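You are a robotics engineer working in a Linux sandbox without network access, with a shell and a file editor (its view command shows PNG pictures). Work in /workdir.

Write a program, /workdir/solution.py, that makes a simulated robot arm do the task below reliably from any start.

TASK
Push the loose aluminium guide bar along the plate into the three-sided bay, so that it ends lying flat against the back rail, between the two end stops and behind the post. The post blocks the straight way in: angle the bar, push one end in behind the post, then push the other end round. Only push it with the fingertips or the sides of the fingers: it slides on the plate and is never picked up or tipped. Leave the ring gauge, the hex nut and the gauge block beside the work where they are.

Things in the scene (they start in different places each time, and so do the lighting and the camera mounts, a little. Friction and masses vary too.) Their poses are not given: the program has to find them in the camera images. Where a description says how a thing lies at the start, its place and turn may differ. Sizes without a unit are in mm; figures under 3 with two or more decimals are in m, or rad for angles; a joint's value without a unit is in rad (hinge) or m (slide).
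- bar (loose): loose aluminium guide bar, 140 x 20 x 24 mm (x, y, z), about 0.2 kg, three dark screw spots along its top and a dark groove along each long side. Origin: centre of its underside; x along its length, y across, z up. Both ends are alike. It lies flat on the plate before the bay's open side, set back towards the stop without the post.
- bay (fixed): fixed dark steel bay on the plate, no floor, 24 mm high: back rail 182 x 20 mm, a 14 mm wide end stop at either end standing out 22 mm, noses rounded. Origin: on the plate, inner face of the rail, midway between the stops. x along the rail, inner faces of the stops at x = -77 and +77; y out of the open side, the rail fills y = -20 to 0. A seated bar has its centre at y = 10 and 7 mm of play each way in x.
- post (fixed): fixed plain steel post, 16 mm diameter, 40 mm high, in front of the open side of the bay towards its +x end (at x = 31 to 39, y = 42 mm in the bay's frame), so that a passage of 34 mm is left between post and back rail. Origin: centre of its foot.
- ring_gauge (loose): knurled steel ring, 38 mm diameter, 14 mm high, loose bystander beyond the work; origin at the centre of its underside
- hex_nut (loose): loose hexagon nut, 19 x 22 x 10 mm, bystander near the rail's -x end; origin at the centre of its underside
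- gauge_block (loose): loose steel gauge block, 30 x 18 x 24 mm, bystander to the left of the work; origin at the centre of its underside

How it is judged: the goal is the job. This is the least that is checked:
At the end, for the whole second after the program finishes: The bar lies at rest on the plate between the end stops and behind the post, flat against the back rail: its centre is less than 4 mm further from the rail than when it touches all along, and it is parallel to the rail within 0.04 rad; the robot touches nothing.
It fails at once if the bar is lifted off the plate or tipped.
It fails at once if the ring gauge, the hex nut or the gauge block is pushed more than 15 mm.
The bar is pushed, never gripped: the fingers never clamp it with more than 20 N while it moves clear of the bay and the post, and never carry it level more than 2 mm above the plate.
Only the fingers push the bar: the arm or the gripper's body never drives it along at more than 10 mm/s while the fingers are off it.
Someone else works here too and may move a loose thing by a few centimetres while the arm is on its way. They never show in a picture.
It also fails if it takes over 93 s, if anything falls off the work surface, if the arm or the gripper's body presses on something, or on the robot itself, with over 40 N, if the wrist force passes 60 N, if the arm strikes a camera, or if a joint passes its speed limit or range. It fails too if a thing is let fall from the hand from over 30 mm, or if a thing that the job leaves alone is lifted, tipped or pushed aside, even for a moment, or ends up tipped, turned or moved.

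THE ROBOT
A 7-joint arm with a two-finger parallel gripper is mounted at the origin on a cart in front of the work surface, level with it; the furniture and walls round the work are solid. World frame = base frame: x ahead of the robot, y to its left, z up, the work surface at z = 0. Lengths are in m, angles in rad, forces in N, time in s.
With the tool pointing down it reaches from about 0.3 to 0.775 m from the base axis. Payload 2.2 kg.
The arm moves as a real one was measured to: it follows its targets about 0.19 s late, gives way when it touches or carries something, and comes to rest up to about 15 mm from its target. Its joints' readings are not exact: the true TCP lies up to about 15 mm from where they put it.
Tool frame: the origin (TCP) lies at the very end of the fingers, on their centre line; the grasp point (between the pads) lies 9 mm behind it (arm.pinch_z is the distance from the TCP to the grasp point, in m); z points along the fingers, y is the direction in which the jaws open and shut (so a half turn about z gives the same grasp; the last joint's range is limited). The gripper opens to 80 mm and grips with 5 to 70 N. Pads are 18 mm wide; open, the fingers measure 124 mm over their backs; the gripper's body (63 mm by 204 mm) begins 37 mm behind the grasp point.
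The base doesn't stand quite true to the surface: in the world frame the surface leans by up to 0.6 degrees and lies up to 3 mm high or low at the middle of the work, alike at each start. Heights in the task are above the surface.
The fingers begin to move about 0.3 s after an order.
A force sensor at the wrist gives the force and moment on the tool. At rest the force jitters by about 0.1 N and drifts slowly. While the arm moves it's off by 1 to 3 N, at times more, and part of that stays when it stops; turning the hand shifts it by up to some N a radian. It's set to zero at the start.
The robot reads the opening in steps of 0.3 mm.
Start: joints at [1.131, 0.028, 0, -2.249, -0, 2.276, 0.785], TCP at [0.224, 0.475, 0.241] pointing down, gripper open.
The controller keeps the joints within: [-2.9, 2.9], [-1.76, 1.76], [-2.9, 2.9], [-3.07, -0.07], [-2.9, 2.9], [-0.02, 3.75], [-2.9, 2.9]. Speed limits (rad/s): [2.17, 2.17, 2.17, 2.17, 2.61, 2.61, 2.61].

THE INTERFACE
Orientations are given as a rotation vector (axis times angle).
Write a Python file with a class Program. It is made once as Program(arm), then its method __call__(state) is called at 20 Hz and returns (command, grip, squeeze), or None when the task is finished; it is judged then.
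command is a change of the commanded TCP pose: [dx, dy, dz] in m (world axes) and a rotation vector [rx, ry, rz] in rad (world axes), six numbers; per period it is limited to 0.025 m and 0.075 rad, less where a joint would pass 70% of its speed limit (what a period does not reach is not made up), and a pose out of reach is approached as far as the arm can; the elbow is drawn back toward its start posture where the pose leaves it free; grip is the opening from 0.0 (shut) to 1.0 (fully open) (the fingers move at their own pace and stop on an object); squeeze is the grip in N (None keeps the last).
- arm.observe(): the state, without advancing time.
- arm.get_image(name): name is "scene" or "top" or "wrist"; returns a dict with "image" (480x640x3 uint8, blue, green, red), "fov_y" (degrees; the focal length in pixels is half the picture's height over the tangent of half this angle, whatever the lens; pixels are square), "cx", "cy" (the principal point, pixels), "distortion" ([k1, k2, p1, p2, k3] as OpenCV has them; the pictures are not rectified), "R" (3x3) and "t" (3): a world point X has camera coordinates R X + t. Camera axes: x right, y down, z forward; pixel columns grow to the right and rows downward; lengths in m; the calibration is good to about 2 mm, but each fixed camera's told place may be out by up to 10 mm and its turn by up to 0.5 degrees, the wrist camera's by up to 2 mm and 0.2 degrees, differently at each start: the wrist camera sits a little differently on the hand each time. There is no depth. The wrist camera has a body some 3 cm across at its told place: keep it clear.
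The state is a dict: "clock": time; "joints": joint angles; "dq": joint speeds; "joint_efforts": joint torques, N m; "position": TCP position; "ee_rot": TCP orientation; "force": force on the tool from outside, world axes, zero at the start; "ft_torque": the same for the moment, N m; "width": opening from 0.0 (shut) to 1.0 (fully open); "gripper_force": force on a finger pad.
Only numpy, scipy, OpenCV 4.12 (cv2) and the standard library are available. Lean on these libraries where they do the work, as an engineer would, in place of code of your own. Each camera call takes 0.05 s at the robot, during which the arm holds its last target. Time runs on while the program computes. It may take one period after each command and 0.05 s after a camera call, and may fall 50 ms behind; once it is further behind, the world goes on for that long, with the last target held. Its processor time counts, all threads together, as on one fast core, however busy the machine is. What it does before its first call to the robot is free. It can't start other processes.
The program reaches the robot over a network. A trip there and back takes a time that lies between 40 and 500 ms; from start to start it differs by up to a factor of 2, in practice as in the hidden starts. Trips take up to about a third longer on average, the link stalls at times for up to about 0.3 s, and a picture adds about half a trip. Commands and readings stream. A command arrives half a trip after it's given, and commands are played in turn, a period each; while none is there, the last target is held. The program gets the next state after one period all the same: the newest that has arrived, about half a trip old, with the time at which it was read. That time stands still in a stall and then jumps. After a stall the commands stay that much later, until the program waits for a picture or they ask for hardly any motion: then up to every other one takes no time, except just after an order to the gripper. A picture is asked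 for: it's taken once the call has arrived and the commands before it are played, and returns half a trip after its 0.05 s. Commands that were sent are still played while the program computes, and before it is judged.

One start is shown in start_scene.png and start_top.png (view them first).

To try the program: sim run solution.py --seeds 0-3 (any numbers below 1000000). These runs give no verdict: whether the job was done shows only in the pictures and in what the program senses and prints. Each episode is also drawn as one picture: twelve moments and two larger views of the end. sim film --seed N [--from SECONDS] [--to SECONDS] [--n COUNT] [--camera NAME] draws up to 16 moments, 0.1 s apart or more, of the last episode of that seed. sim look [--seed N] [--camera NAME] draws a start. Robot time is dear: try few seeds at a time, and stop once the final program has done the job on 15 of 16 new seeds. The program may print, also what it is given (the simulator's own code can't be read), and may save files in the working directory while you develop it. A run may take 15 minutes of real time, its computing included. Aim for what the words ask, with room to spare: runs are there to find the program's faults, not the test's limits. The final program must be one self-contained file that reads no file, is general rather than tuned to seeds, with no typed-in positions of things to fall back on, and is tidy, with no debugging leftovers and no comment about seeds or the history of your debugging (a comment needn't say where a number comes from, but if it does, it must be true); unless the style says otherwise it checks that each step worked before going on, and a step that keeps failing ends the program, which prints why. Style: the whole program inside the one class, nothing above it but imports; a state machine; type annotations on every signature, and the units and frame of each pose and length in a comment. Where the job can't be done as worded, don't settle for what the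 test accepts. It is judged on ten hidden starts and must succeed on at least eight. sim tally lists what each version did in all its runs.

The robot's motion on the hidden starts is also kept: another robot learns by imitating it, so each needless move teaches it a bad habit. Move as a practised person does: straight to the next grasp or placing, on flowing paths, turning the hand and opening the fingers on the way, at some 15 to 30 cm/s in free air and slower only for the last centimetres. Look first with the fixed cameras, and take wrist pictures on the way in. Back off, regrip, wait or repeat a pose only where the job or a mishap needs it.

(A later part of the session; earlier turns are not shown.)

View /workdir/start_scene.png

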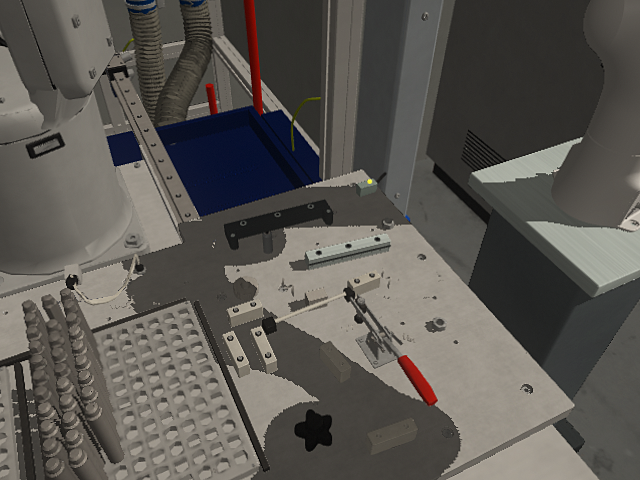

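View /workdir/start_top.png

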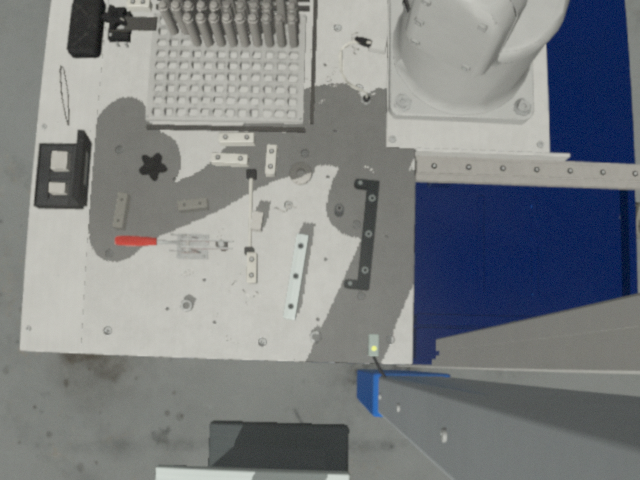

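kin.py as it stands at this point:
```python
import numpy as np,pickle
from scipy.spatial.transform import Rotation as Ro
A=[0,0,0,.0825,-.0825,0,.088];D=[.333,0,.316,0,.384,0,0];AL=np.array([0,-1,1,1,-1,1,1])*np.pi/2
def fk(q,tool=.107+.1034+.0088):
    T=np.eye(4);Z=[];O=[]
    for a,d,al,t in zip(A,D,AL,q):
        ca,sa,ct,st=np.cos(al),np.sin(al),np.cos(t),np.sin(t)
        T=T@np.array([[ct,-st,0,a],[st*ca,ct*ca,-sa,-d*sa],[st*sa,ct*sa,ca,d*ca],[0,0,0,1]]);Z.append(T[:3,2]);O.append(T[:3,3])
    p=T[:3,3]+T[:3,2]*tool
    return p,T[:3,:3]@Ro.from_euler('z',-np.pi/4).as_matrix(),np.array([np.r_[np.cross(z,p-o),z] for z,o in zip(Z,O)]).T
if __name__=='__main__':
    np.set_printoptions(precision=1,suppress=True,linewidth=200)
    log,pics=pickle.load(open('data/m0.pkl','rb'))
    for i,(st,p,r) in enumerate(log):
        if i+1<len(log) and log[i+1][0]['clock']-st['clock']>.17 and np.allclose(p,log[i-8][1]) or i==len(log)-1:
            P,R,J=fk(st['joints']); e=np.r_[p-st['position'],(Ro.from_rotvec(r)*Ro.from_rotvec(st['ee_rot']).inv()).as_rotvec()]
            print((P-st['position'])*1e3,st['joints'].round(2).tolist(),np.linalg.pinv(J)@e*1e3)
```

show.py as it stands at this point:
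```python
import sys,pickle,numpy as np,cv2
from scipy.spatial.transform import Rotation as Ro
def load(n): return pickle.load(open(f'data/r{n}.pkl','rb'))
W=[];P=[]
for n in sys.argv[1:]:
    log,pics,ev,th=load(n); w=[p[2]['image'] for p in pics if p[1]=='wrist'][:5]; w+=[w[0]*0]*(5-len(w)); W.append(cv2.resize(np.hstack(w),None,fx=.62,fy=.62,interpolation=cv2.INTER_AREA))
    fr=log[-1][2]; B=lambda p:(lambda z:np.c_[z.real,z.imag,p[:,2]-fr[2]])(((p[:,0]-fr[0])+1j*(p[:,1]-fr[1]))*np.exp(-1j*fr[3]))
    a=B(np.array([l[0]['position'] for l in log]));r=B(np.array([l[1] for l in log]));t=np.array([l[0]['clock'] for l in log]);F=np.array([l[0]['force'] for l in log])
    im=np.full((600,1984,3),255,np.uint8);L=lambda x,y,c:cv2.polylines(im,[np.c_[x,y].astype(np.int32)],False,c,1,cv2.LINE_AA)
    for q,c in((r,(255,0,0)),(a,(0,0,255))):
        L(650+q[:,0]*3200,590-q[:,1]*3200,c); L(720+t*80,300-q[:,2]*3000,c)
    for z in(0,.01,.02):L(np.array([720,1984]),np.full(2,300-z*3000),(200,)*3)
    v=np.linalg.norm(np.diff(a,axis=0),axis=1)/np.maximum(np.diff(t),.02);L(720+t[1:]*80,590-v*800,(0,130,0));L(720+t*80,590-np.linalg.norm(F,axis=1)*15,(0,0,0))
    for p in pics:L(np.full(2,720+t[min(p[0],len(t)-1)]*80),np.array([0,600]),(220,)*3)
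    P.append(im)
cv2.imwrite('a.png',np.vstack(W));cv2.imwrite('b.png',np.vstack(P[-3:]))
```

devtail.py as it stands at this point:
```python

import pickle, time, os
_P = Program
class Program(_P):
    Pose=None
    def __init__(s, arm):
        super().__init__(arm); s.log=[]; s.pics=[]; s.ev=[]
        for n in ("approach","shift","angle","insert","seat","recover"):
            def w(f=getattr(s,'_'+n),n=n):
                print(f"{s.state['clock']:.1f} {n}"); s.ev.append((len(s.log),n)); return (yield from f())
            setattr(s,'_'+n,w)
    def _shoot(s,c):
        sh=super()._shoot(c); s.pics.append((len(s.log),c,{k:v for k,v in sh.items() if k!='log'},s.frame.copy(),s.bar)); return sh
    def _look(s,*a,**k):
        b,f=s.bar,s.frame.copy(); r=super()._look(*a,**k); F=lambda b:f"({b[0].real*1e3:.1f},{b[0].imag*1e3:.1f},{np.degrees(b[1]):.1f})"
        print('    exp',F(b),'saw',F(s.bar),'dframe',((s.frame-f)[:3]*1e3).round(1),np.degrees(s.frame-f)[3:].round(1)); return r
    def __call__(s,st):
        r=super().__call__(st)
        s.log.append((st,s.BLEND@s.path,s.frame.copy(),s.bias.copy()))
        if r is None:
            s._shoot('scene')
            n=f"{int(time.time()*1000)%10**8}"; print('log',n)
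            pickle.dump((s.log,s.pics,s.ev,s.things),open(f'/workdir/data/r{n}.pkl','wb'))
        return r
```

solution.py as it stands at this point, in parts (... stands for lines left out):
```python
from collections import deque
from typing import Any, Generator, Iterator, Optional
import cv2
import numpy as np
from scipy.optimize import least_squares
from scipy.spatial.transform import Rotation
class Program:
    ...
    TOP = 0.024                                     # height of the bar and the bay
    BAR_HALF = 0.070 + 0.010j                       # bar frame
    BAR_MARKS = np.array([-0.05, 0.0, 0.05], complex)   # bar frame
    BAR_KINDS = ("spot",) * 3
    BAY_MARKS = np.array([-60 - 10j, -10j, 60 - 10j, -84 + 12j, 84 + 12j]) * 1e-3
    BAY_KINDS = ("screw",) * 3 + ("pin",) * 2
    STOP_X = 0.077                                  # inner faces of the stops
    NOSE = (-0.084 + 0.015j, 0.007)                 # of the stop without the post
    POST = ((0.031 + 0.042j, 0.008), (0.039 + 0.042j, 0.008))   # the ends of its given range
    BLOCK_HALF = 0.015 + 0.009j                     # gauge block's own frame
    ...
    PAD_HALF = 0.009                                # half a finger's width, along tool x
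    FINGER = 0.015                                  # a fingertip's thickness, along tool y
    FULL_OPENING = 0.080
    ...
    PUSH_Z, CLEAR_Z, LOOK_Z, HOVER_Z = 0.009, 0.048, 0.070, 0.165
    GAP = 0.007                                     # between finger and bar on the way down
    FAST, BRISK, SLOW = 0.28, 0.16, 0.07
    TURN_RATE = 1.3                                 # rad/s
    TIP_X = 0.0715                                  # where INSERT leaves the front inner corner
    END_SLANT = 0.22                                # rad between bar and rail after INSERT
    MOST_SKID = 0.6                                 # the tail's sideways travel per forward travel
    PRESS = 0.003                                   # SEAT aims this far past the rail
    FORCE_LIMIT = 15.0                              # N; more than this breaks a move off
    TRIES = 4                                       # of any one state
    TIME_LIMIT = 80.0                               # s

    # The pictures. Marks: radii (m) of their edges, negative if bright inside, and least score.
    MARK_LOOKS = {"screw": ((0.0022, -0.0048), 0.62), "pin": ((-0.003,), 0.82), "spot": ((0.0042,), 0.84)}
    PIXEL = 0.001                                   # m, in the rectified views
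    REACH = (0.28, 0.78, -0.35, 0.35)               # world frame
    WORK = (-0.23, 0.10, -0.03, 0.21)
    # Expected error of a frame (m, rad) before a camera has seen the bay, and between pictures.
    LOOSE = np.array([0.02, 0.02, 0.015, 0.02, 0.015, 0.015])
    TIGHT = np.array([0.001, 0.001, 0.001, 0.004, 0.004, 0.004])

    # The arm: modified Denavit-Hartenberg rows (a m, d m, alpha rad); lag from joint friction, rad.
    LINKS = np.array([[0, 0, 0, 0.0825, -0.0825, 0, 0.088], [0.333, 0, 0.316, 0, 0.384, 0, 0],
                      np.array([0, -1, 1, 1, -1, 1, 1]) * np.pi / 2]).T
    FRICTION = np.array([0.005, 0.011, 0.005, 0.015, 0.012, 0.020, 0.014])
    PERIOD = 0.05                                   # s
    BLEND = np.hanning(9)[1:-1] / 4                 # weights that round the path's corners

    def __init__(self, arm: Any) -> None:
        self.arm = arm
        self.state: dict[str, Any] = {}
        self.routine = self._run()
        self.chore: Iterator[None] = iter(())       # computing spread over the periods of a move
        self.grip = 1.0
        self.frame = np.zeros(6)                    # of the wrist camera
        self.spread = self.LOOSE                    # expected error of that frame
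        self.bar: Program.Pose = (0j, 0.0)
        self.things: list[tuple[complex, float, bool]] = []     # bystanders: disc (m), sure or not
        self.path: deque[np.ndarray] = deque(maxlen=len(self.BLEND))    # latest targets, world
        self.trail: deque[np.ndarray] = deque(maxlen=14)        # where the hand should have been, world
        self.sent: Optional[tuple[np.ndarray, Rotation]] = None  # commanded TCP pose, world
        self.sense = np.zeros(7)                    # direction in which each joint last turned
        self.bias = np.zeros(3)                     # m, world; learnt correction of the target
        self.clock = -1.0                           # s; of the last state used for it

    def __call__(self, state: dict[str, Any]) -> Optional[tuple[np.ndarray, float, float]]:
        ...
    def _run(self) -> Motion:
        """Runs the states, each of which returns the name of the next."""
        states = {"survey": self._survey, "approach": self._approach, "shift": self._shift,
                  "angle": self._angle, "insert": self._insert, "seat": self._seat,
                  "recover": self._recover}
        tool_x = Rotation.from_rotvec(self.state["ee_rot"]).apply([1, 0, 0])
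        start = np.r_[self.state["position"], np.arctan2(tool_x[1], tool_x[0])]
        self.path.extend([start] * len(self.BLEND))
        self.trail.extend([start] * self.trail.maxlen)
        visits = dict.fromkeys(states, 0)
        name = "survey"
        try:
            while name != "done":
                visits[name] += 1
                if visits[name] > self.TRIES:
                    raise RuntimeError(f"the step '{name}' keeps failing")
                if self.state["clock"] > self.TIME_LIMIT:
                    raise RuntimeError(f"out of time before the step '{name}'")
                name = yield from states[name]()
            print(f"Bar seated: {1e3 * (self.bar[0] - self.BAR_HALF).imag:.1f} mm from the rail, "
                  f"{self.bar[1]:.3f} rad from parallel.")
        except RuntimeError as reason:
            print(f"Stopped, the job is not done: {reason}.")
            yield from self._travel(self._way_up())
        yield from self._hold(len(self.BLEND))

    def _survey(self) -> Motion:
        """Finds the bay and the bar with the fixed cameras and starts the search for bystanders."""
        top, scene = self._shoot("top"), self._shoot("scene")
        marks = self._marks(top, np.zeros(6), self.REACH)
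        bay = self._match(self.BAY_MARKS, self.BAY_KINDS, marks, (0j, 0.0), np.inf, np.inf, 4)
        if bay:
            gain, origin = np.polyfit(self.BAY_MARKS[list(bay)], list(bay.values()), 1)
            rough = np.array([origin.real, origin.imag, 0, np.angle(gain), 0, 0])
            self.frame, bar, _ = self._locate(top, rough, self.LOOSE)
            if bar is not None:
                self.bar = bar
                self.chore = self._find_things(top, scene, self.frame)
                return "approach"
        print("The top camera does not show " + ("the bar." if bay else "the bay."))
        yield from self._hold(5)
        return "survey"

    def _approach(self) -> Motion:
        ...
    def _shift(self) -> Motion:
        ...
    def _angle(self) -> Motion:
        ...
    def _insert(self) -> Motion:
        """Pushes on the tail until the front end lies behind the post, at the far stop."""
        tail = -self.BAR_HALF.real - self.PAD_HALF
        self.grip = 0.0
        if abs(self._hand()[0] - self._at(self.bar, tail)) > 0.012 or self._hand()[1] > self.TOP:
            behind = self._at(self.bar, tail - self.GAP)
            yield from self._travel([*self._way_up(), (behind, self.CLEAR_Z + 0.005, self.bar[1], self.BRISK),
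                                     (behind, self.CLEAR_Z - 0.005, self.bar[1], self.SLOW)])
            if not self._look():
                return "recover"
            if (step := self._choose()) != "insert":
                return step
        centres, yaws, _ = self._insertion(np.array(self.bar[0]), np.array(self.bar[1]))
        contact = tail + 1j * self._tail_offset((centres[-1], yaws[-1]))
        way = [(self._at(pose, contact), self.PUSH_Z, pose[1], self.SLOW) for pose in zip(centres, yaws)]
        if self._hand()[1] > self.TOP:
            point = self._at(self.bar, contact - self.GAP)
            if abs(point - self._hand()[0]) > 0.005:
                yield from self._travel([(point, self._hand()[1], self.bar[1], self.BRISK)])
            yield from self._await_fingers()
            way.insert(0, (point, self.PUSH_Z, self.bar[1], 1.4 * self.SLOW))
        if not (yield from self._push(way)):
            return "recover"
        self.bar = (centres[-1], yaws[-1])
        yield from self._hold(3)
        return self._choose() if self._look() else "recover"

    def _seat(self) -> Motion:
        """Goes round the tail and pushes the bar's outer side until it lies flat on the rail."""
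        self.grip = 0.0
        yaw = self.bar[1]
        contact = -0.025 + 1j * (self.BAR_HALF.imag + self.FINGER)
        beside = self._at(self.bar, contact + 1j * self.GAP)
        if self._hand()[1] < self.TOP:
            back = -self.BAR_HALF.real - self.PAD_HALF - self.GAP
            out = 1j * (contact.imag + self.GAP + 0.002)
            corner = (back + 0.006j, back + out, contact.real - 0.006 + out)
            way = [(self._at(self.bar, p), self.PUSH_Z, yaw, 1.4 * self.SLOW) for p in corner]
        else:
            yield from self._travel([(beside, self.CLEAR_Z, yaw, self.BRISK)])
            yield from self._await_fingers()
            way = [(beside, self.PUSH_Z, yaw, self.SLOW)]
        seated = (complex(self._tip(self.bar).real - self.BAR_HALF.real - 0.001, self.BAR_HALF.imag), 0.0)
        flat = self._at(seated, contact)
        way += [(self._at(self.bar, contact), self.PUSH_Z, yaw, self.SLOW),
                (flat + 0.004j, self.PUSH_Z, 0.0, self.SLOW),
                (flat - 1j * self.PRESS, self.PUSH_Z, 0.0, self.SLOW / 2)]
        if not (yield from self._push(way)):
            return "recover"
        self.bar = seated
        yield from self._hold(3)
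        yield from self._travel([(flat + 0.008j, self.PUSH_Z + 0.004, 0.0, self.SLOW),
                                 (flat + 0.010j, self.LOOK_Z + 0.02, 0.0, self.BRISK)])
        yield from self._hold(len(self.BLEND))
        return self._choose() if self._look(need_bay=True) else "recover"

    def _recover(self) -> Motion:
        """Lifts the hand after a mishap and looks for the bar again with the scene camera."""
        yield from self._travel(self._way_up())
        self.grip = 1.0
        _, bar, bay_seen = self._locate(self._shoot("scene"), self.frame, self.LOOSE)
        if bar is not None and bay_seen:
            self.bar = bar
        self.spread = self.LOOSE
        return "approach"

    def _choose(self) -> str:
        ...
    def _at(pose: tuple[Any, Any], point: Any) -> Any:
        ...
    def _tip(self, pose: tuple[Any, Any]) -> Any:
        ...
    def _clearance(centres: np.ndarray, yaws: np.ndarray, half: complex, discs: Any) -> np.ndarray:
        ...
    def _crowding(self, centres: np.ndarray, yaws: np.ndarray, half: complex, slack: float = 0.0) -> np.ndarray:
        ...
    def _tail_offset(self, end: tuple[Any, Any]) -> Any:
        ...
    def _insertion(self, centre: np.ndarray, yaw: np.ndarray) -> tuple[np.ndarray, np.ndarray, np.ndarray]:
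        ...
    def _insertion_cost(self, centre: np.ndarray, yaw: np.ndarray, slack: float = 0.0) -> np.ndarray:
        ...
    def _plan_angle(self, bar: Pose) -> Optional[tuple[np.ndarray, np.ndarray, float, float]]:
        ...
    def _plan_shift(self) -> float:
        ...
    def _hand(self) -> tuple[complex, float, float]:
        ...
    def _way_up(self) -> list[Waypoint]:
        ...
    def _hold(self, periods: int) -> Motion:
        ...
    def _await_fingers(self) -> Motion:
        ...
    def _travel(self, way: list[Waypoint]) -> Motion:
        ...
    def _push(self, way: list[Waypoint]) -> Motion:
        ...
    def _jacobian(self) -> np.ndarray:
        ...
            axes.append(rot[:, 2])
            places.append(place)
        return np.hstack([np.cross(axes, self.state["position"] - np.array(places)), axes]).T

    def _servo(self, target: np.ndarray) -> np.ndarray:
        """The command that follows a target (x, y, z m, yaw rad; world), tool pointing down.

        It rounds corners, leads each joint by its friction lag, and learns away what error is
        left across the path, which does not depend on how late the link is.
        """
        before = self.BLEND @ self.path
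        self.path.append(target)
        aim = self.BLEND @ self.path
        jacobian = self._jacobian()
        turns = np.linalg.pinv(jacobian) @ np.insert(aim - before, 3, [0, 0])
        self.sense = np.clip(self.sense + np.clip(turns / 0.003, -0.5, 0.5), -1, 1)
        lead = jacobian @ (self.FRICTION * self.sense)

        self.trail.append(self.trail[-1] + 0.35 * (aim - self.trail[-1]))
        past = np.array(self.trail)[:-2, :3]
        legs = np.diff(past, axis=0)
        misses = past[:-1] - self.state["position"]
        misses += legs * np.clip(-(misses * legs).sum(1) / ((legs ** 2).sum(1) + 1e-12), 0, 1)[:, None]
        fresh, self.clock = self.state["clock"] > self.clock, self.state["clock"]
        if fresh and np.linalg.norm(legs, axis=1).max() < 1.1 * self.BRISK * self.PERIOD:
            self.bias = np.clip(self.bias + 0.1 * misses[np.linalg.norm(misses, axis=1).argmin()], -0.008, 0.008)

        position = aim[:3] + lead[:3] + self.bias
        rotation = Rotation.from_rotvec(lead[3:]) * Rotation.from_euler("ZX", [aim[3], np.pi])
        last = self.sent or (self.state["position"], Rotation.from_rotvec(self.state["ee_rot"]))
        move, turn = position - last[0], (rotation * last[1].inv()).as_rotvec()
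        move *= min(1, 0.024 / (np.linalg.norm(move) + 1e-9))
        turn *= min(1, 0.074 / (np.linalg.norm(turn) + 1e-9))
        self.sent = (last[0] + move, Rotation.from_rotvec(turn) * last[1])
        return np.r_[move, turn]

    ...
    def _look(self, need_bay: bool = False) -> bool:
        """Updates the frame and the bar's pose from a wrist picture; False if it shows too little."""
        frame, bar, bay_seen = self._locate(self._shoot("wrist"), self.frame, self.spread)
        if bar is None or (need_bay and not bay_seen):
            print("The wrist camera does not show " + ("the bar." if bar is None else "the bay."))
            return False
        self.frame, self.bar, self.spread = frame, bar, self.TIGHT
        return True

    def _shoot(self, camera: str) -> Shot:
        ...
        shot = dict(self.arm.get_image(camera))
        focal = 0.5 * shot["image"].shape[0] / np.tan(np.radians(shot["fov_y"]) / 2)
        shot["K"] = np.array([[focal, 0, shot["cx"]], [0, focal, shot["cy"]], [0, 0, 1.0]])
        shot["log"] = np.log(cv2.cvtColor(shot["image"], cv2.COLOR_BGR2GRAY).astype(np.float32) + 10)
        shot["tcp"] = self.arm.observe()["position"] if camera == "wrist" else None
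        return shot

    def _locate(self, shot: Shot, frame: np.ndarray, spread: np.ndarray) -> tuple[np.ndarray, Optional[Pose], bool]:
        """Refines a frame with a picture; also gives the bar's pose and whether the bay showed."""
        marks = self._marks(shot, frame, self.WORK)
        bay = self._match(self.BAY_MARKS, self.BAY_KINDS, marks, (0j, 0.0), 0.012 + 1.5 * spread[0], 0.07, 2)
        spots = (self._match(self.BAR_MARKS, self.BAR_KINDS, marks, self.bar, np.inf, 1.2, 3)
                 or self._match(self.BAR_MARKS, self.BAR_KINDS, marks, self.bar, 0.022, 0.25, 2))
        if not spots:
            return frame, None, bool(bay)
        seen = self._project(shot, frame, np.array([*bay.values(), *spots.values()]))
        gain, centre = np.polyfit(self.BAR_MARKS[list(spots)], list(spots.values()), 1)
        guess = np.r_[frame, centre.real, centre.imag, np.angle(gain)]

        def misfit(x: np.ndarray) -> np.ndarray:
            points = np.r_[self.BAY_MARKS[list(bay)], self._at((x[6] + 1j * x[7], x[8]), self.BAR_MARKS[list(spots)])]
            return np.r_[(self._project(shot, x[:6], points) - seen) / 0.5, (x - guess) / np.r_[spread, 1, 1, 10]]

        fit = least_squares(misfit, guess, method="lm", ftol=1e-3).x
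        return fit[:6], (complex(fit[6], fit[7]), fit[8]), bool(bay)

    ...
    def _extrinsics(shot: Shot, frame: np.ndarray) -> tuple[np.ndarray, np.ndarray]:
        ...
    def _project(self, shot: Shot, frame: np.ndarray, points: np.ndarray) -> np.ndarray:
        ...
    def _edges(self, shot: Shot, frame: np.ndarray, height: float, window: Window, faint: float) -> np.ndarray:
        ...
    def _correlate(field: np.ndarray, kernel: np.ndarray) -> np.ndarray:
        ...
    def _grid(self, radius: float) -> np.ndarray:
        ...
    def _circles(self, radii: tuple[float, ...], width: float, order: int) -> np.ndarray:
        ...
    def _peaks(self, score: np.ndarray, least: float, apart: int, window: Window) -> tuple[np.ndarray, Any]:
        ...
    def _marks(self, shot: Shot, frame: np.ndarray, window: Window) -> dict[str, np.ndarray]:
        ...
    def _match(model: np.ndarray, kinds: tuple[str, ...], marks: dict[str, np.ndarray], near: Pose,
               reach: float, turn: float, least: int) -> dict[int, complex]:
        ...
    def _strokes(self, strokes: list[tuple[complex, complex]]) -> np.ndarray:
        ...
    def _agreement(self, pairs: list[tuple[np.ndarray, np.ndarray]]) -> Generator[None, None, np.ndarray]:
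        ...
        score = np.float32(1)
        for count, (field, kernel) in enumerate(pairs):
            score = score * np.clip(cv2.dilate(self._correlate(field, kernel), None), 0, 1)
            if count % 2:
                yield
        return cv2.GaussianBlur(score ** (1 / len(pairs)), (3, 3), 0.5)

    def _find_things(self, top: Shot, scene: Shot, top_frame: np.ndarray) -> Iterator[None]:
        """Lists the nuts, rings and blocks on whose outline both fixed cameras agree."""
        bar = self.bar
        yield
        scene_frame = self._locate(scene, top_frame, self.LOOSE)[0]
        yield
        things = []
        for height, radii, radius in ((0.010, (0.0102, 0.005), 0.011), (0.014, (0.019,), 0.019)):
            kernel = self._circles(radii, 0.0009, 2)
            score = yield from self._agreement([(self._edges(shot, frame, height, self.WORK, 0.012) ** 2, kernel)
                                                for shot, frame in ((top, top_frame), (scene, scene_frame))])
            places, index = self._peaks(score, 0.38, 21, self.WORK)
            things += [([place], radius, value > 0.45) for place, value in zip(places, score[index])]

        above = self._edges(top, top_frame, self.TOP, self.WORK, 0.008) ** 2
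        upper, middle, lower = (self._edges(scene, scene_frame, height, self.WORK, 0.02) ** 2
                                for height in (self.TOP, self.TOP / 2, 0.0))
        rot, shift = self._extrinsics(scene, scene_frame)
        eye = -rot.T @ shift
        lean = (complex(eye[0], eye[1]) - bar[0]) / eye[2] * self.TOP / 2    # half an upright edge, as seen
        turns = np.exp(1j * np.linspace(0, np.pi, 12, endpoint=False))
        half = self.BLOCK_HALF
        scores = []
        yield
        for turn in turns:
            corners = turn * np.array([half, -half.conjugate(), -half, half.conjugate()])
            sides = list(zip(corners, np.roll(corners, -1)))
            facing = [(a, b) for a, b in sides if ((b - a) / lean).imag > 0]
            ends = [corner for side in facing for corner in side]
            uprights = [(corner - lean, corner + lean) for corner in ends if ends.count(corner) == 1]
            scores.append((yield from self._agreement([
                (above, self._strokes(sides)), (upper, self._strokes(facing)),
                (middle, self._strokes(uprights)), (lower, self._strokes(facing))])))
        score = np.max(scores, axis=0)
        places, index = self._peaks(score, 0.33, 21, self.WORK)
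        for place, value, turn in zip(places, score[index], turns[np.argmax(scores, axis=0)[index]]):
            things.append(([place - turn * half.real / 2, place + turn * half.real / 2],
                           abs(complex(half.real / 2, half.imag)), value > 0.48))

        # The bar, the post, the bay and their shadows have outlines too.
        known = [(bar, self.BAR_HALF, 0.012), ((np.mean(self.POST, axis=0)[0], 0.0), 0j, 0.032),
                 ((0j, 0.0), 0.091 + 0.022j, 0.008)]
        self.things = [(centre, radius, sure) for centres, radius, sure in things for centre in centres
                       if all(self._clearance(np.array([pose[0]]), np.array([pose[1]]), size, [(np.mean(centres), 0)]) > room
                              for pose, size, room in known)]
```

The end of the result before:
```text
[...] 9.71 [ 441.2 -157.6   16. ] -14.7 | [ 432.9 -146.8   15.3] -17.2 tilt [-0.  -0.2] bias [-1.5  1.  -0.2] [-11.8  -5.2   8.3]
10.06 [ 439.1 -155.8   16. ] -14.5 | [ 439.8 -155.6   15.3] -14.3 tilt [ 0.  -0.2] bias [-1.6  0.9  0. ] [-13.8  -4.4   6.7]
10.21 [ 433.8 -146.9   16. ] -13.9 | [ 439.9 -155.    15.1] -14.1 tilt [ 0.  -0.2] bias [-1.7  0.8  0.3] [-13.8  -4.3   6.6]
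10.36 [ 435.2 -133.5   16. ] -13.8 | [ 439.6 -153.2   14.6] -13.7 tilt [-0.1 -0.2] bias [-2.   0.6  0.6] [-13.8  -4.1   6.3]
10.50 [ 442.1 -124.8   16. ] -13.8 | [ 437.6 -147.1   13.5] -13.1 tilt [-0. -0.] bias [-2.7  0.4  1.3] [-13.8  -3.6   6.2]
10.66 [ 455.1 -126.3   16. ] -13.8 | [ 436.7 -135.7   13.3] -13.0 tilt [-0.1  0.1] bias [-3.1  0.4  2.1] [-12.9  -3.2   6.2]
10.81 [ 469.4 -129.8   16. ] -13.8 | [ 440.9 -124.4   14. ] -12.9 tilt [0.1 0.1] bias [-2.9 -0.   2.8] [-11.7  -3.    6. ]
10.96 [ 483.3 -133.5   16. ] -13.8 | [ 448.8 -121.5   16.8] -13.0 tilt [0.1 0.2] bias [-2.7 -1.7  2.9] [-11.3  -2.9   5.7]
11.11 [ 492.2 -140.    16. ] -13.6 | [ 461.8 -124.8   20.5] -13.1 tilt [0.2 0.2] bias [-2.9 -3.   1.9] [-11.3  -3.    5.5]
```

```bash
cd /workdir; cat > fit3.py <<'E'
from kin import *
from solution import Program
from collections import deque
np.set_printoptions(precision=3,suppress=True,linewidth=200)
sets=[]
log,_=pickle.load(open('data/m0.pkl','rb'));sets.append(([l[0] for l in log],[(l[1],Ro.from_rotvec(l[2])) for l in log],3.3,11.2))
sets.append((*sets[0][:2],13.1,18))
log=pickle.load(open('data/r18151887.pkl','rb'))[0];S=[l[0] for l in log]
p=Program(None);p.BLEND=np.ones(1);p.path=deque([log[0][1]],maxlen=1);p.trail.extend([log[0][1]]*14);poses=[]
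for l in log: p.state=l[0];p._servo(l[1]);poses.append(p.sent)
sets.append((S,poses,3.1,11.2))
pickle.dump(sets,open('data/sets.pkl','wb'))
for lag in(2,3,4):
  for mode in(0,1):
    A=[];b=[]
    for S,P,t0,t1 in sets:
        t=np.array([s['clock'] for s in S]);dq=np.array([s['dq'] for s in S]);sg=np.zeros(7)
        for i in range(lag,len(S)-1):
            mv=abs(dq[i])>.012; sg=np.where(mv,np.sign(dq[i]),sg*.9)
            if not t0<t[i]<t1 or not (abs(np.diff(t[i-lag:i+2])-.05)<.02).all():continue
            _,R,J=fk(S[i]['joints']);e=np.r_[P[i-lag][0]-S[i]['position'],(P[i-lag][1]*Ro.from_rotvec(S[i]['ee_rot']).inv()).as_rotvec()]
            acc=(dq[i+1]-dq[i-1])/.1;W=np.diag([1,1,1,.2,.2,.2])
            C=J if mode==0 else J@np.linalg.inv(J.T@np.diag([750,750,750,15,15,15])@J+np.diag([40,30,50,25,35,25,10]))
            A.append(W@np.hstack([J*dq[i],C*sg,J*acc]));b.append(W@e)
    A=np.vstack(A);b=np.concatenate(b);x=np.linalg.lstsq(A,b,rcond=None)[0]
    print(lag,mode,'res',(A@x-b).reshape(-1,6).std(0)*1e3);print(x.reshape(3,7))
E
python3 fit3.py
```

```text
2 0 res [4.319 2.479 4.149 1.286 2.444 2.427]
[[ 0.239  0.279  0.243  0.29   0.228  0.325  0.253]
 [-0.     0.006 -0.002 -0.     0.009  0.004  0.009]
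 [ 0.026  0.029  0.023  0.024  0.02   0.023  0.024]]
2 1 res [3.386 2.309 3.605 1.12  2.071 2.395]
[[0.214 0.236 0.213 0.238 0.216 0.252 0.252]
 [0.87  1.742 0.245 0.604 0.928 0.422 0.265]
 [0.027 0.029 0.024 0.025 0.021 0.023 0.024]]
3 0 res [3.599 1.868 3.201 1.189 2.208 1.631]
[[ 0.206  0.239  0.211  0.25   0.197  0.282  0.206]
 [-0.001  0.006 -0.002  0.     0.008  0.006  0.009]
 [ 0.02   0.022  0.016  0.017  0.012  0.016  0.014]]
3 1 res [2.641 1.614 2.442 0.974 1.863 1.62 ]
[[0.18  0.2   0.181 0.199 0.186 0.223 0.205]
 [0.732 1.609 0.252 0.696 0.837 0.378 0.279]
 [0.02  0.022 0.017 0.018 0.013 0.016 0.014]]
4 0 res [3.117 1.536 2.642 1.122 1.95  1.257]
[[ 0.17   0.195  0.172  0.205  0.156  0.233  0.157]
 [-0.002  0.006 -0.002  0.001  0.008  0.008  0.01 ]
 [ 0.012  0.015  0.009  0.01   0.004  0.01   0.005]]
4 1 res [2.137 1.193 1.644 0.861 1.672 1.27 ]
[[0.141 0.16  0.142 0.158 0.145 0.185 0.156]
 [0.609 1.528 0.307 0.779 0.812 0.368 0.298]
 [0.013 0.015 0.01  0.011 0.005 0.008 0.005]]
```

```bash
cd /workdir; cat > fit4.py <<'E'
from kin import *
from scipy.optimize import least_squares
np.set_printoptions(precision=3,suppress=True,linewidth=200)
sets=pickle.load(open('data/sets.pkl','rb'))
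for lag in(4,5,6):
    D=[]
    for S,P,t0,t1 in sets:
        t=np.array([s['clock'] for s in S]);dq=np.array([s['dq'] for s in S]);sg=np.zeros(7)
        for i in range(lag,len(S)-1):
            mv=abs(dq[i])>.012; sg=np.where(mv,np.sign(dq[i]),sg*.9)
            if not t0<t[i]<t1 or not (abs(np.diff(t[i-lag:i+2])-.05)<.02).all():continue
            _,R,J=fk(S[i]['joints']);e=np.r_[P[i-lag][0]-S[i]['position'],(P[i-lag][1]*Ro.from_rotvec(S[i]['ee_rot']).inv()).as_rotvec()]
            D.append((J,dq[i],sg,(dq[i+1]-dq[i-1])/.1,e))
    J,dq,sg,acc,e=[np.array(x) for x in zip(*D)];W=np.array([1,1,1,.2,.2,.2]);mv=lambda A,v:np.einsum('nij,nj->ni',A,v)
    def res(x):
        K=J.transpose(0,2,1)@(np.diag([x[0]]*3+[x[1]]*3)@J)+np.diag([40,30,50,25,35,25,10])
        return ((mv(J,mv(np.linalg.inv(K),sg*x[2:9])+dq*x[9:16]+acc*x[16])-e)*W).ravel()*1e3
    r=least_squares(res,np.r_[750,15,np.ones(7)*.6,np.ones(7)*.15,.01],loss='soft_l1',x_scale='jac');print(lag,r.x,r.fun.reshape(-1,6).std(0))
E
python3 fit4.py
```

```text
4 [1156.365   11.064    0.999    1.894    0.423    0.909    0.63     0.417    0.24     0.139    0.166    0.135    0.161    0.147    0.17     0.154    0.008] [2.3   1.38  2.132 0.905 1.659 1.433]
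5 [801.662  11.398   0.699   1.481   0.595   0.898   0.664   0.451   0.253   0.095   0.119   0.089   0.113   0.097   0.124   0.104   0.002] [2.046 1.275 1.701 0.85  1.495 1.356]
6 [586.432  11.491   0.484   1.264   0.571   0.813   0.697   0.498   0.256   0.048   0.068   0.041   0.062   0.043   0.073   0.053  -0.002] [1.953 1.216 1.457 0.805 1.432 1.369]
```

```bash
cd /workdir; cat > ed.py <<'E'
import sys
def edit(pairs,f='solution.py'):
    s=open(f).read()
    for a,b in pairs:
        assert s.count(a)==1,(s.count(a),a)
        s=s.replace(a,b)
    open(f,'w').write(s)
E
python3 - <<'E'
from ed import edit
edit([
('''    WORK = (-0.23, 0.10, -0.03, 0.21)
    # Expected error of a frame (m, rad) before a camera has seen the bay, and between pictures.
    LOOSE = np.array([0.02, 0.02, 0.015, 0.02, 0.015, 0.015])
    TIGHT = np.array([0.001, 0.001, 0.001, 0.004, 0.004, 0.004])

    # The arm: modified Denavit-Hartenberg rows (a m, d m, alpha rad); lag from joint friction, rad.
''','''    WORK = (-0.22, 0.12, -0.06, 0.21)               # where marks are sought
    AROUND = (-0.23, 0.10, -0.03, 0.21)             # where bystanders are sought
    # Covariance of a frame (m, rad) before a camera has seen the bay, and its growth between pictures.
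    LOOSE = np.diag([0.02, 0.02, 0.015, 0.02, 0.015, 0.015]) ** 2
    DRIFT = np.diag([0.001, 0.001, 0.0007, 0.003, 0.003, 0.003]) ** 2

    # The arm: modified Denavit-Hartenberg rows (a m, d m, alpha rad) and a model of how it yields.
'''),
('''    FRICTION = np.array([0.005, 0.011, 0.005, 0.015, 0.012, 0.020, 0.014])
''','''    FRICTION = np.array([0.55, 1.25, 0.45, 0.75, 0.6, 0.4, 0.22])       # N m
    JOINT_STIFFNESS = np.diag([40.0, 30, 50, 25, 35, 25, 10])           # N m/rad
    TOOL_STIFFNESS = np.diag([750.0] * 3 + [13.0] * 3)                  # N/m, N m/rad
'''),
("# expected error of that frame","# covariance of that frame"),
('''        turns = np.linalg.pinv(jacobian) @ np.insert(aim - before, 3, [0, 0])
''','''        elbow = self.state["dq"] * self.PERIOD       # only its part that leaves the TCP alone is kept
        turns = elbow + np.linalg.pinv(jacobian) @ (np.insert(aim - before, 3, [0, 0]) - jacobian @ elbow)
'''),
('''        lead = jacobian @ (self.FRICTION * self.sense)
''','''        stiffness = self.JOINT_STIFFNESS + jacobian.T @ self.TOOL_STIFFNESS @ jacobian
        lead = jacobian @ np.linalg.solve(stiffness, self.FRICTION * self.sense)
'''),
("[:-2, :3]","[:-3, :3]"),
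("self.bias + 0.1 *","self.bias + 0.05 *"),
("leads each joint by its friction lag","leads by what joint friction holds back"),
('''self.frame, bar, _ = self._locate(top, rough, self.LOOSE)''','''self.frame, _, bar, _ = self._locate(top, rough, self.LOOSE)'''),
('''_, bar, bay_seen = self._locate(self._shoot("scene")''','''_, _, bar, bay_seen = self._locate(self._shoot("scene")'''),
('''frame, bar, bay_seen = self._locate(self._shoot("wrist")''','''frame, spread, bar, bay_seen = self._locate(self._shoot("wrist")'''),
("frame, bar, self.TIGHT","frame, bar, spread + self.DRIFT"),
('''spread: np.ndarray) -> tuple[np.ndarray, Optional[Pose], bool]:
        """Refines a frame with a picture; also gives the bar's pose and whether the bay showed."""''',
'''spread: np.ndarray
                ) -> tuple[np.ndarray, np.ndarray, Optional[Pose], bool]:
        """Refines a frame and its covariance with a picture; also gives the bar's pose and
        whether the bay showed."""'''),
("0.012 + 1.5 * spread[0], 0.07, 2)","0.012 + 1.5 * spread[0, 0] ** 0.5, 0.07, 2)"),
("return frame, None, bool(bay)","return frame, spread, None, bool(bay)"),
('''np.angle(gain)]

        def misfit''','''np.angle(gain)]
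        whiten = np.linalg.inv(np.linalg.cholesky(spread))

        def misfit'''),
('''- seen) / 0.5, (x - guess) / np.r_[spread, 1, 1, 10]]

        fit = least_squares(misfit, guess, method="lm", ftol=1e-3).x
        return fit[:6], (complex(fit[6], fit[7]), fit[8]), bool(bay)''',
'''- seen) / 0.4, whiten @ (x[:6] - frame)]

        fit = least_squares(misfit, guess, method="lm", ftol=1e-3)
        return fit.x[:6], np.linalg.inv(fit.jac.T @ fit.jac)[:6, :6], (complex(*fit.x[6:8]), fit.x[8]), bool(bay)'''),
('''            yield from self._travel(self._way_up())
        yield from self._hold(len(self.BLEND))
''','''            yield from self._travel(self._way_up())
            yield from self._hold(len(self.BLEND))
'''),
("contact.real - 0.006 + out","contact.real + out"),
('''yaws[-1])
        yield from self._hold(3)''','''yaws[-1])
        yield from self._hold(2)'''),
])
s=open('solution.py').read();i=s.index('def _find_things');open('solution.py','w').write(s[:i]+s[i:].replace('self.WORK','self.AROUND'))
E
sed -i 's/s.bias.copy()))/s.bias.copy(),s.sent))/' devtail.py
cat solution.py devtail.py > dev.py; sim run dev.py --seeds 1,40,129 | tee out.txt; python3 show.py $(awk '/ log /{print $2}' out.txt)
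```

View /workdir/a.png

View /workdir/b.png

```text
seed 1: ran (14.08 s)
  peaks (forces smoothed over 0.04 s; joint_speed as a share of its limit): {'wrist_N': 3.24, 'joint_speed': 0.5}
  printed:
    0.0 approach
        exp (-83.4,108.4,8.8) saw (-84.0,108.8,8.9) dframe [ 12.6 -18.9  10.1] [ 0.5 -0.9 -0.4]
    2.5 angle
        exp (-84.0,108.8,8.9) saw (-84.7,109.8,9.2) dframe [ 0.2  0.6 -0.7] [-0.  -0.2  0.1]
    5.2 insert
        exp (-93.9,59.7,-30.0) saw (-88.4,60.9,-28.3) dframe [ 0.  0. -0.] [-0. -0.  0.]
        exp (5.4,25.0,-12.6) saw (2.7,24.6,-12.4) dframe [-2.3  3.8  0. ] [ 0.6 -0.5 -0.1]
    9.2 seat
        exp (-2.0,10.0,0.0) saw (5.4,10.2,-0.1) dframe [-1.  -2.3 -1.2] [-0.3 -0.3  0.8]
    Bar seated: 0.2 mm from the rail, -0.002 rad from parallel.
    log 18358664
seed 40: ran (14.52 s)
  peaks (forces smoothed over 0.04 s; joint_speed as a share of its limit): {'wrist_N': 3.51, 'joint_speed': 0.49}
  printed:
    0.0 approach
        exp (-86.4,109.5,-13.4) saw (-86.5,109.9,-13.4) dframe [18.1  1.6 14.9] [ 0.8 -1.3  0. ]
    2.8 angle
        exp (-86.5,109.9,-13.4) saw (-86.6,109.4,-13.3) dframe [-1.6  2.7 -1.3] [ 0.  -0.1 -0. ]
    5.3 insert
        exp (-104.3,75.7,-42.0) saw (-99.0,77.4,-40.8) dframe [ 0.  -0.1  1. ] [-0.   0.1  0. ]
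        exp (5.4,25.0,-12.6) saw (1.9,26.7,-14.1) dframe [-0.6  1.8  0.2] [ 0.4 -0.1 -0.3]
    9.6 seat
        exp (-3.6,10.0,0.0) saw (6.1,10.2,-0.1) dframe [-1.7 -2.2 -0.9] [-0.4 -0.3  1. ]
    Bar seated: 0.2 mm from the rail, -0.002 rad from parallel.
    log 18369107
seed 129: ran (15.15 s)
  peaks (forces smoothed over 0.04 s; joint_speed as a share of its limit): {'wrist_N': 5.38, 'joint_speed': 0.5}
  printed:
    0.0 approach
        exp (-85.7,116.6,-10.7) saw (-85.4,117.0,-10.6) dframe [ 8.6 -6.8 -0.6] [ 0.2 -0.9 -0.3]
    2.8 angle
        exp (-85.4,117.0,-10.6) saw (-87.1,116.1,-10.1) dframe [ 1.5  2.3 -0.9] [-0.6 -0.4  0.9]
    5.4 insert
        exp (-92.0,86.9,-31.5) saw (-89.2,88.4,-30.2) dframe [ 0.  -0.   0.2] [-0.  0.  0.]
        exp (8.5,32.1,-18.9) saw (8.4,33.4,-19.6) dframe [-2.5  2.  -0.1] [ 0.7  0.1 -0.4]
    9.7 seat
        exp (0.0,10.0,0.0) saw (2.7,10.1,0.0) dframe [-1.3 -2.3 -0. ] [ 0.  -0.2  0.1]
    Bar seated: 0.1 mm from the rail, 0.000 rad from parallel.
    log 18361799
seed 1 drawn, picture: /workdir/pics/film_14_1.png
seed 40 drawn, picture: /workdir/pics/film_14_40.png
seed 129 drawn, picture: /workdir/pics/film_14_129.png
3 run
```

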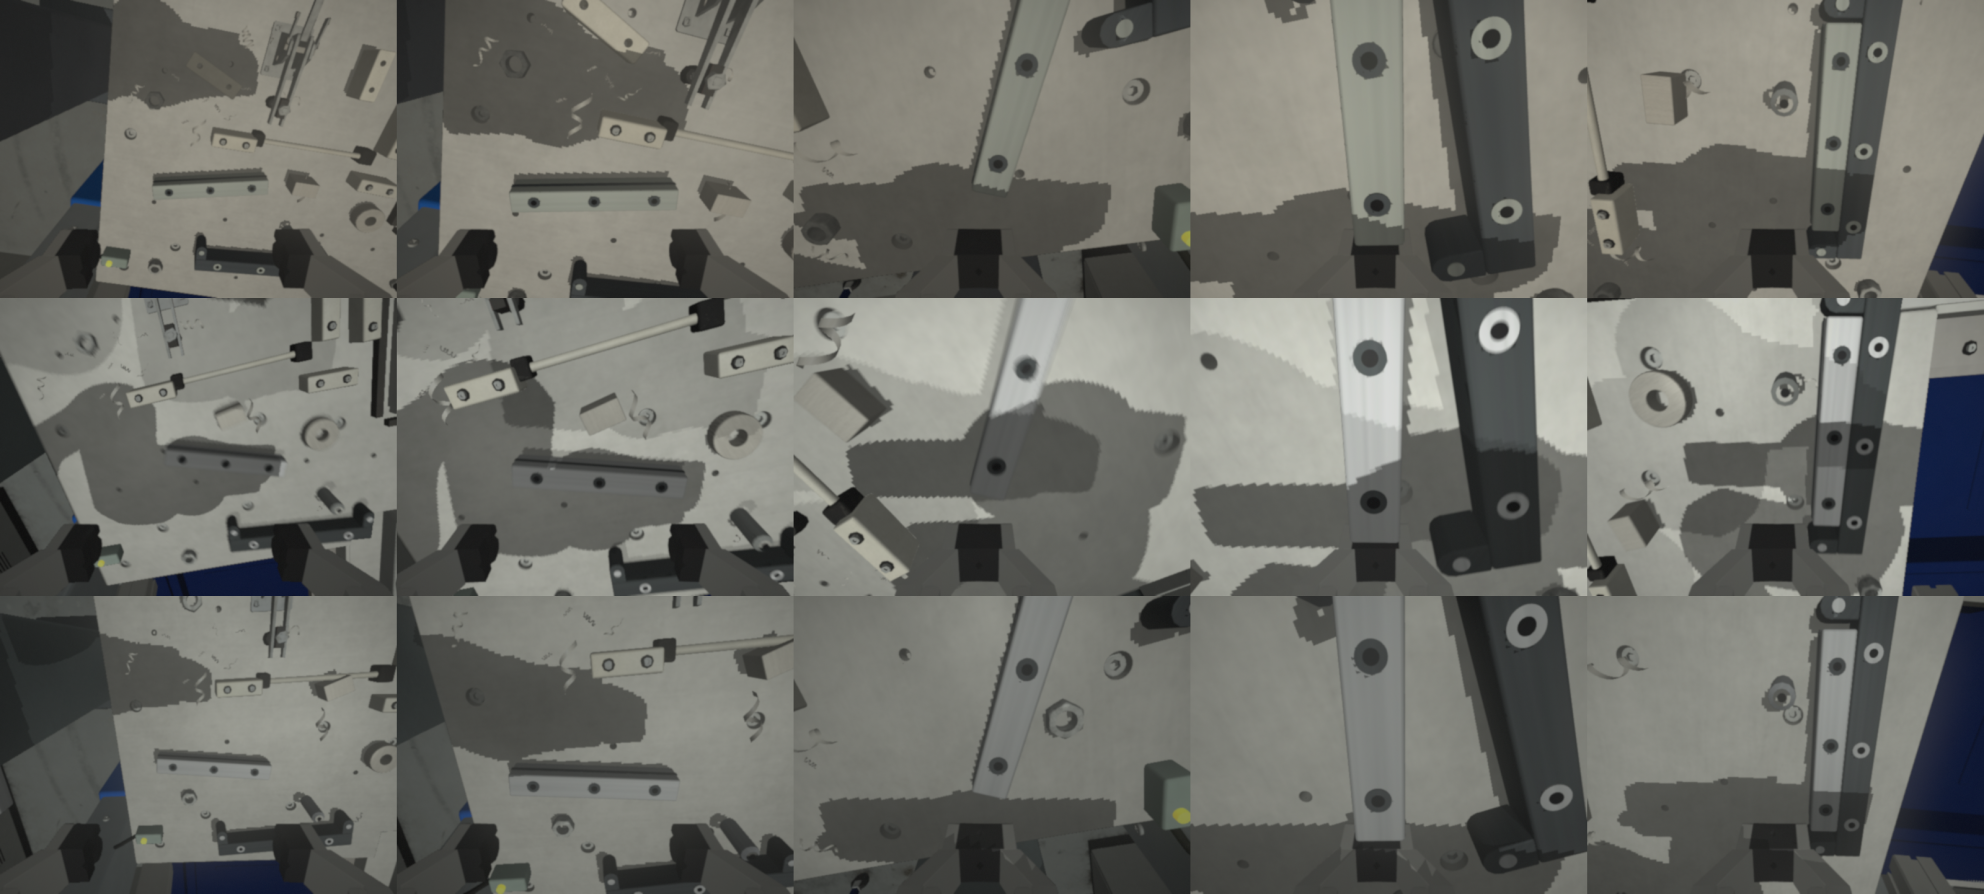

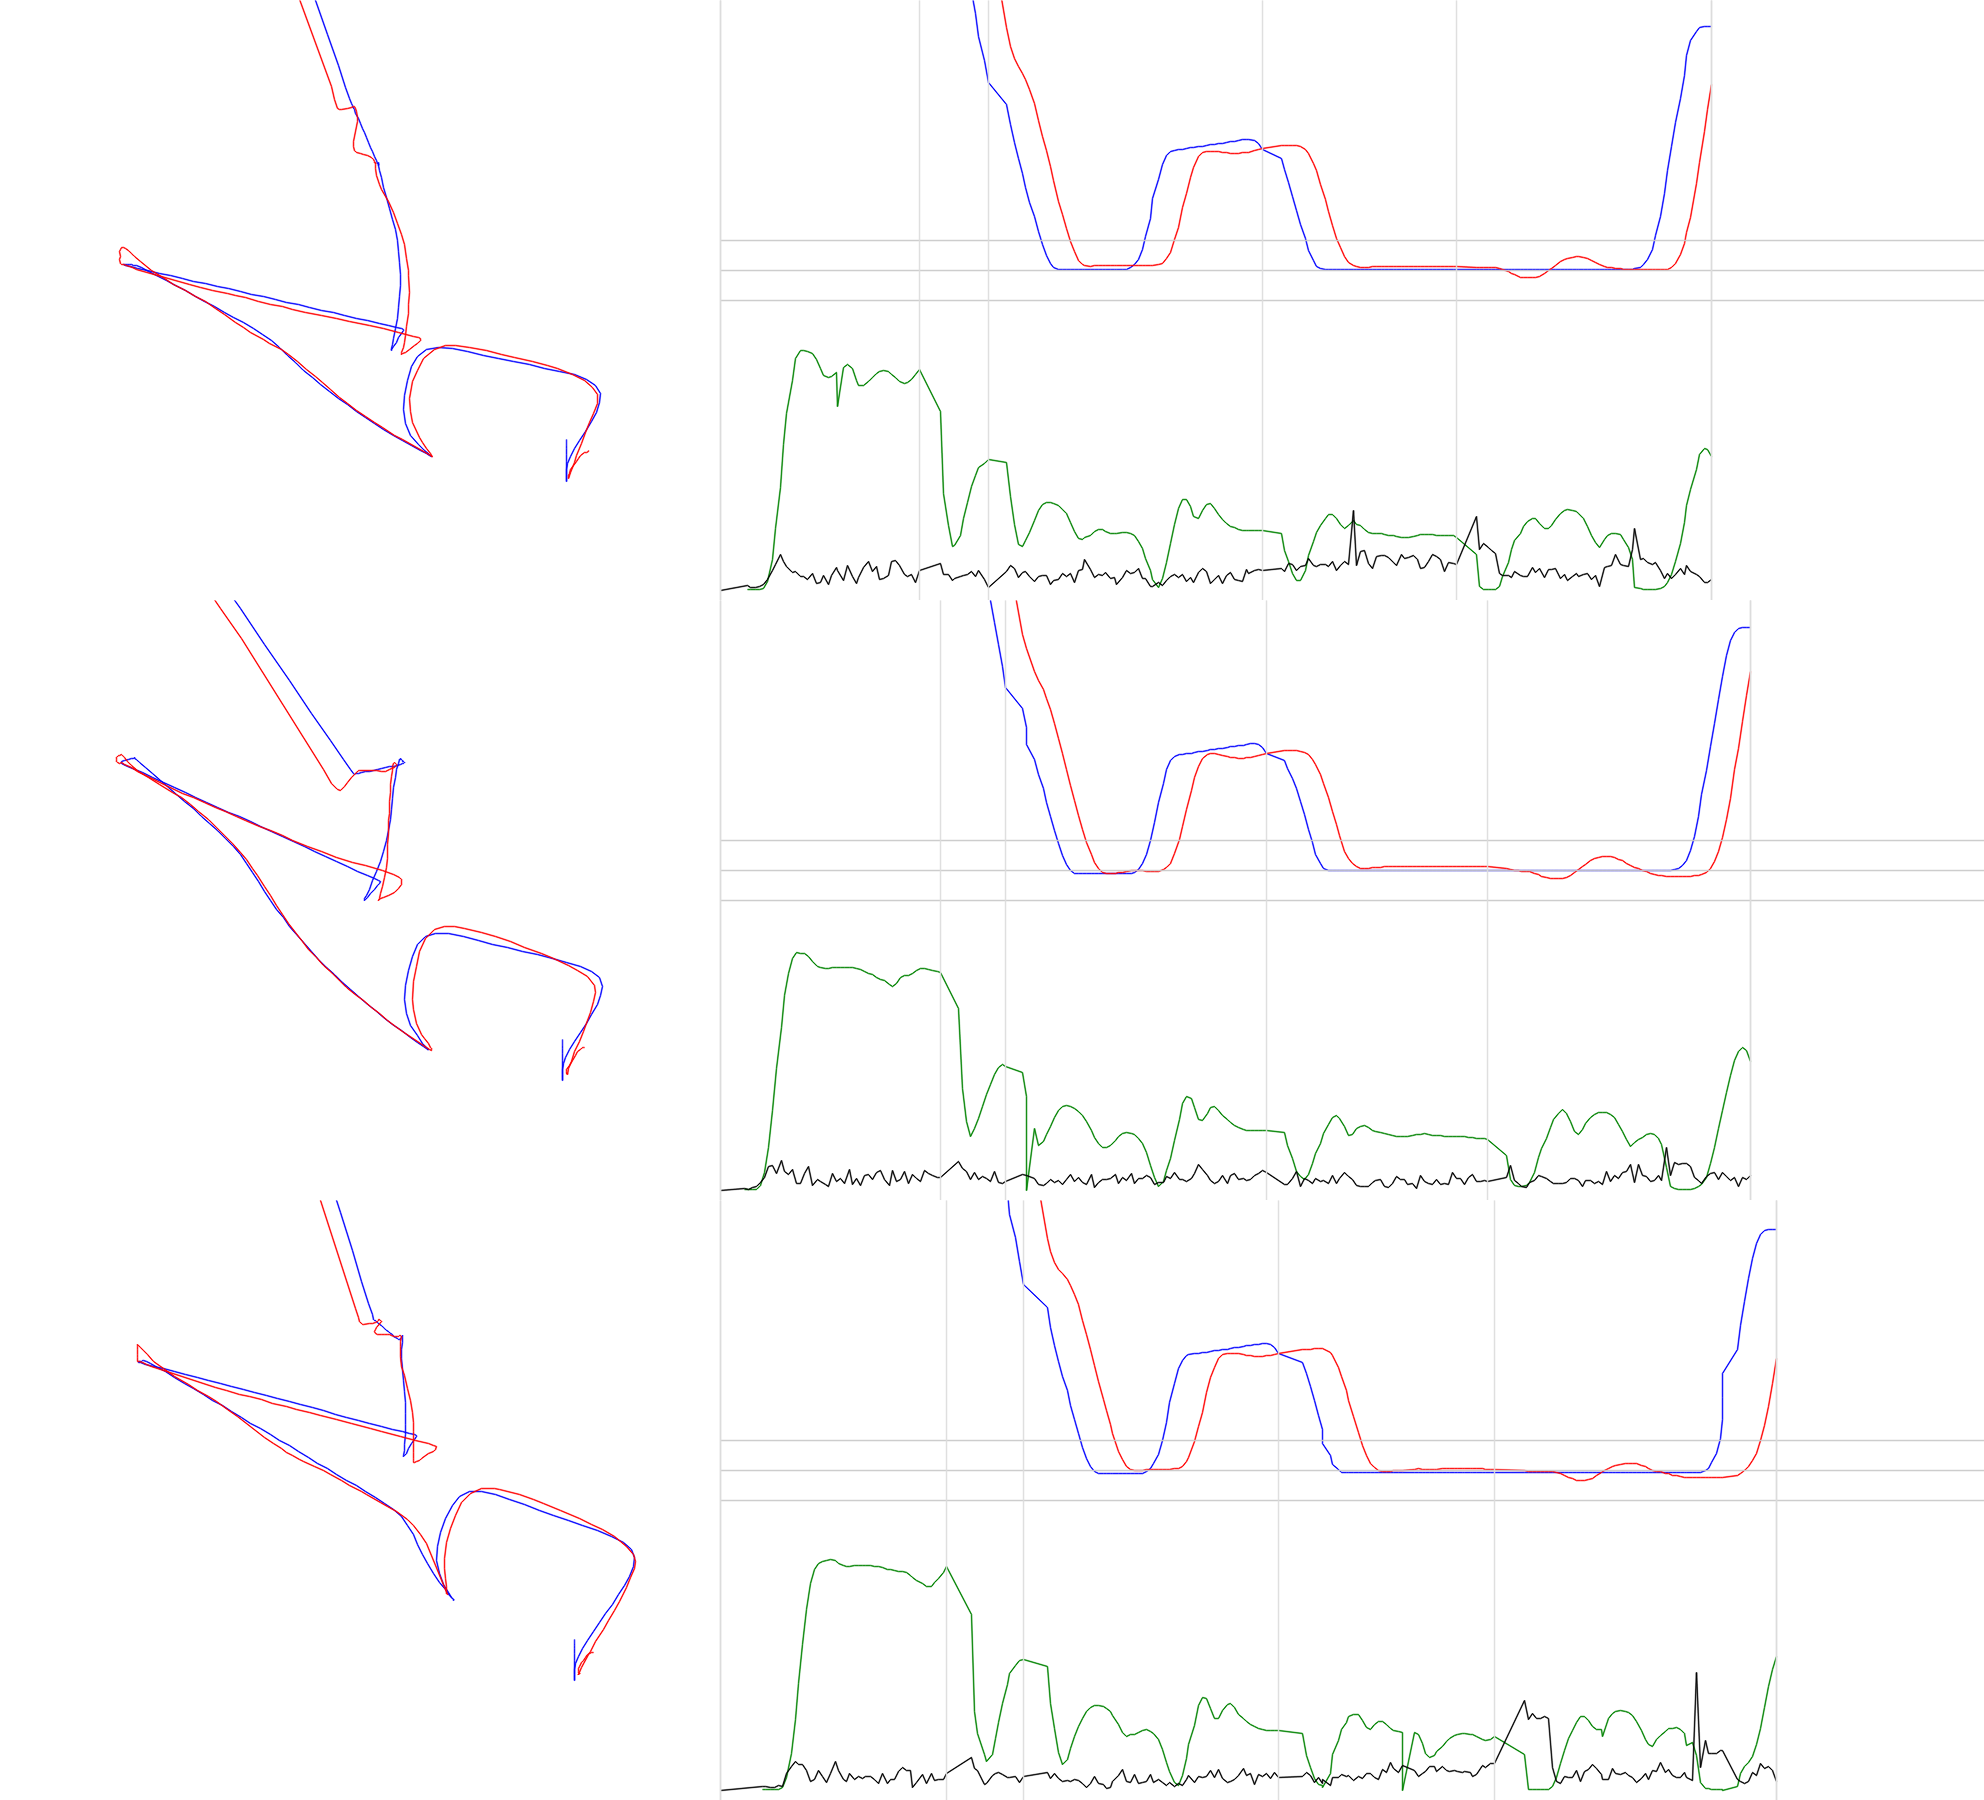

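```bash
cd /workdir; cat > t5.py <<'E'
import pickle,sys,numpy as np,cv2
from solution import Program
np.set_printoptions(precision=1,suppress=True,linewidth=200)
for n in sys.argv[1:]:
  log,pics,ev,th=pickle.load(open(f'data/r{n}.pkl','rb'))
  for mode in(0,1):
    p=Program(None);out=[];first=True
    for i,c,sh,fr,bar in pics:
        if c!='wrist':continue
        sh=dict(sh);sh['log']=np.log(cv2.cvtColor(sh['image'],cv2.COLOR_BGR2GRAY).astype(np.float32)+10)
        if first:f=fr;sp=p.LOOSE;first=False
        if mode: sh['tcp']=np.r_[sh['tcp'][:2],f[2]+.012]
        p.bar=bar;f2,sp,b,seen=p._locate(sh,f,sp);sp=sp+p.DRIFT
        out.append(f"{((f2-f)[:3]*1e3)}{np.degrees(f2[4:])}");f=f2
    print(mode,*out[1:])
E
python3 t5.py 18151887 $(awk '/ log /{print $2}' out.txt); sim tally
```

```text
0 [ 1.   3.1 -1.1][-1.4  0.2] [-0.   0.  -0.1][-1.4  0.2] [-2.1  0.8  0.1][-1.1 -0.5] [-1.5 -2.5  0.2][-1.4 -0.1]
1 [-0.3  3.9 -1. ][-1.1 -0. ] [-0.  -0.  -0.1][-1.1 -0. ] [-1.9  3.2  0. ][-1.1 -0.4] [-1.4 -4.3  0.3][-1.2 -0.1]
0 [ 0.2  0.6 -0.7][-1.1 -0.2] [ 0.  0. -0.][-1.1 -0.2] [-2.3  3.8  0. ][-1.6 -0.3] [-1.  -2.3 -1.2][-1.8  0.5]
1 [-0.  -0.1 -0.7][-1.  -0.2] [-0.   0.  -0.2][-1.  -0.2] [-3.2  7.3 -0.1][-1.7 -0.1] [-1.4 -4.5 -0.8][-1.8  0.5]
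0 [-1.6  2.7 -1.3][-1.4  0.1] [ 0.  -0.1  1. ][-1.3  0.2] [-0.6  1.8  0.2][-1.4 -0.1] [-1.7 -2.2 -0.9][-1.7  0.9]
1 [-1.1  4.5 -1.1][-1.1 -0.1] [-0.   0.1  0.9][-1.  -0.1] [-0.5  4.1  0.1][-1.3 -0.1] [-3.  -4.6 -0.9][-1.4  1. ]
0 [ 1.5  2.3 -0.9][-1.3  0.6] [ 0.  -0.   0.2][-1.3  0.6] [-2.5  2.  -0.1][-1.2  0.3] [-1.3 -2.3 -0. ][-1.4  0.3]
1 [-0.3  3.2 -0.9][-1.1  0.5] [-0.   0.   0.2][-1.1  0.5] [-1.8  4.1 -0.1][-1.1  0.3] [-1.7 -4.1  0.3][-1.1  0.3]
version 1, probe.py: 8 runs, on seeds 0-7; peak wrist force 0 N, highest fall 0 mm, largest shift of a thing to be left alone 0 mm
version 2, probe2.py: 1 runs, on seeds 7; peak wrist force 2 N, highest fall 0 mm, largest shift of a thing to be left alone 0 mm
version 3, dev.py: 2 runs, on seeds 1,7; peak wrist force 4 N, highest fall 0 mm, largest shift of a thing to be left alone 0 mm
version 4, dev.py: 3 runs, on seeds 1,40,129; peak wrist force 5 N, highest fall 0 mm, largest shift of a thing to be left alone 0 mm
The program as it stands hasn't run.
```

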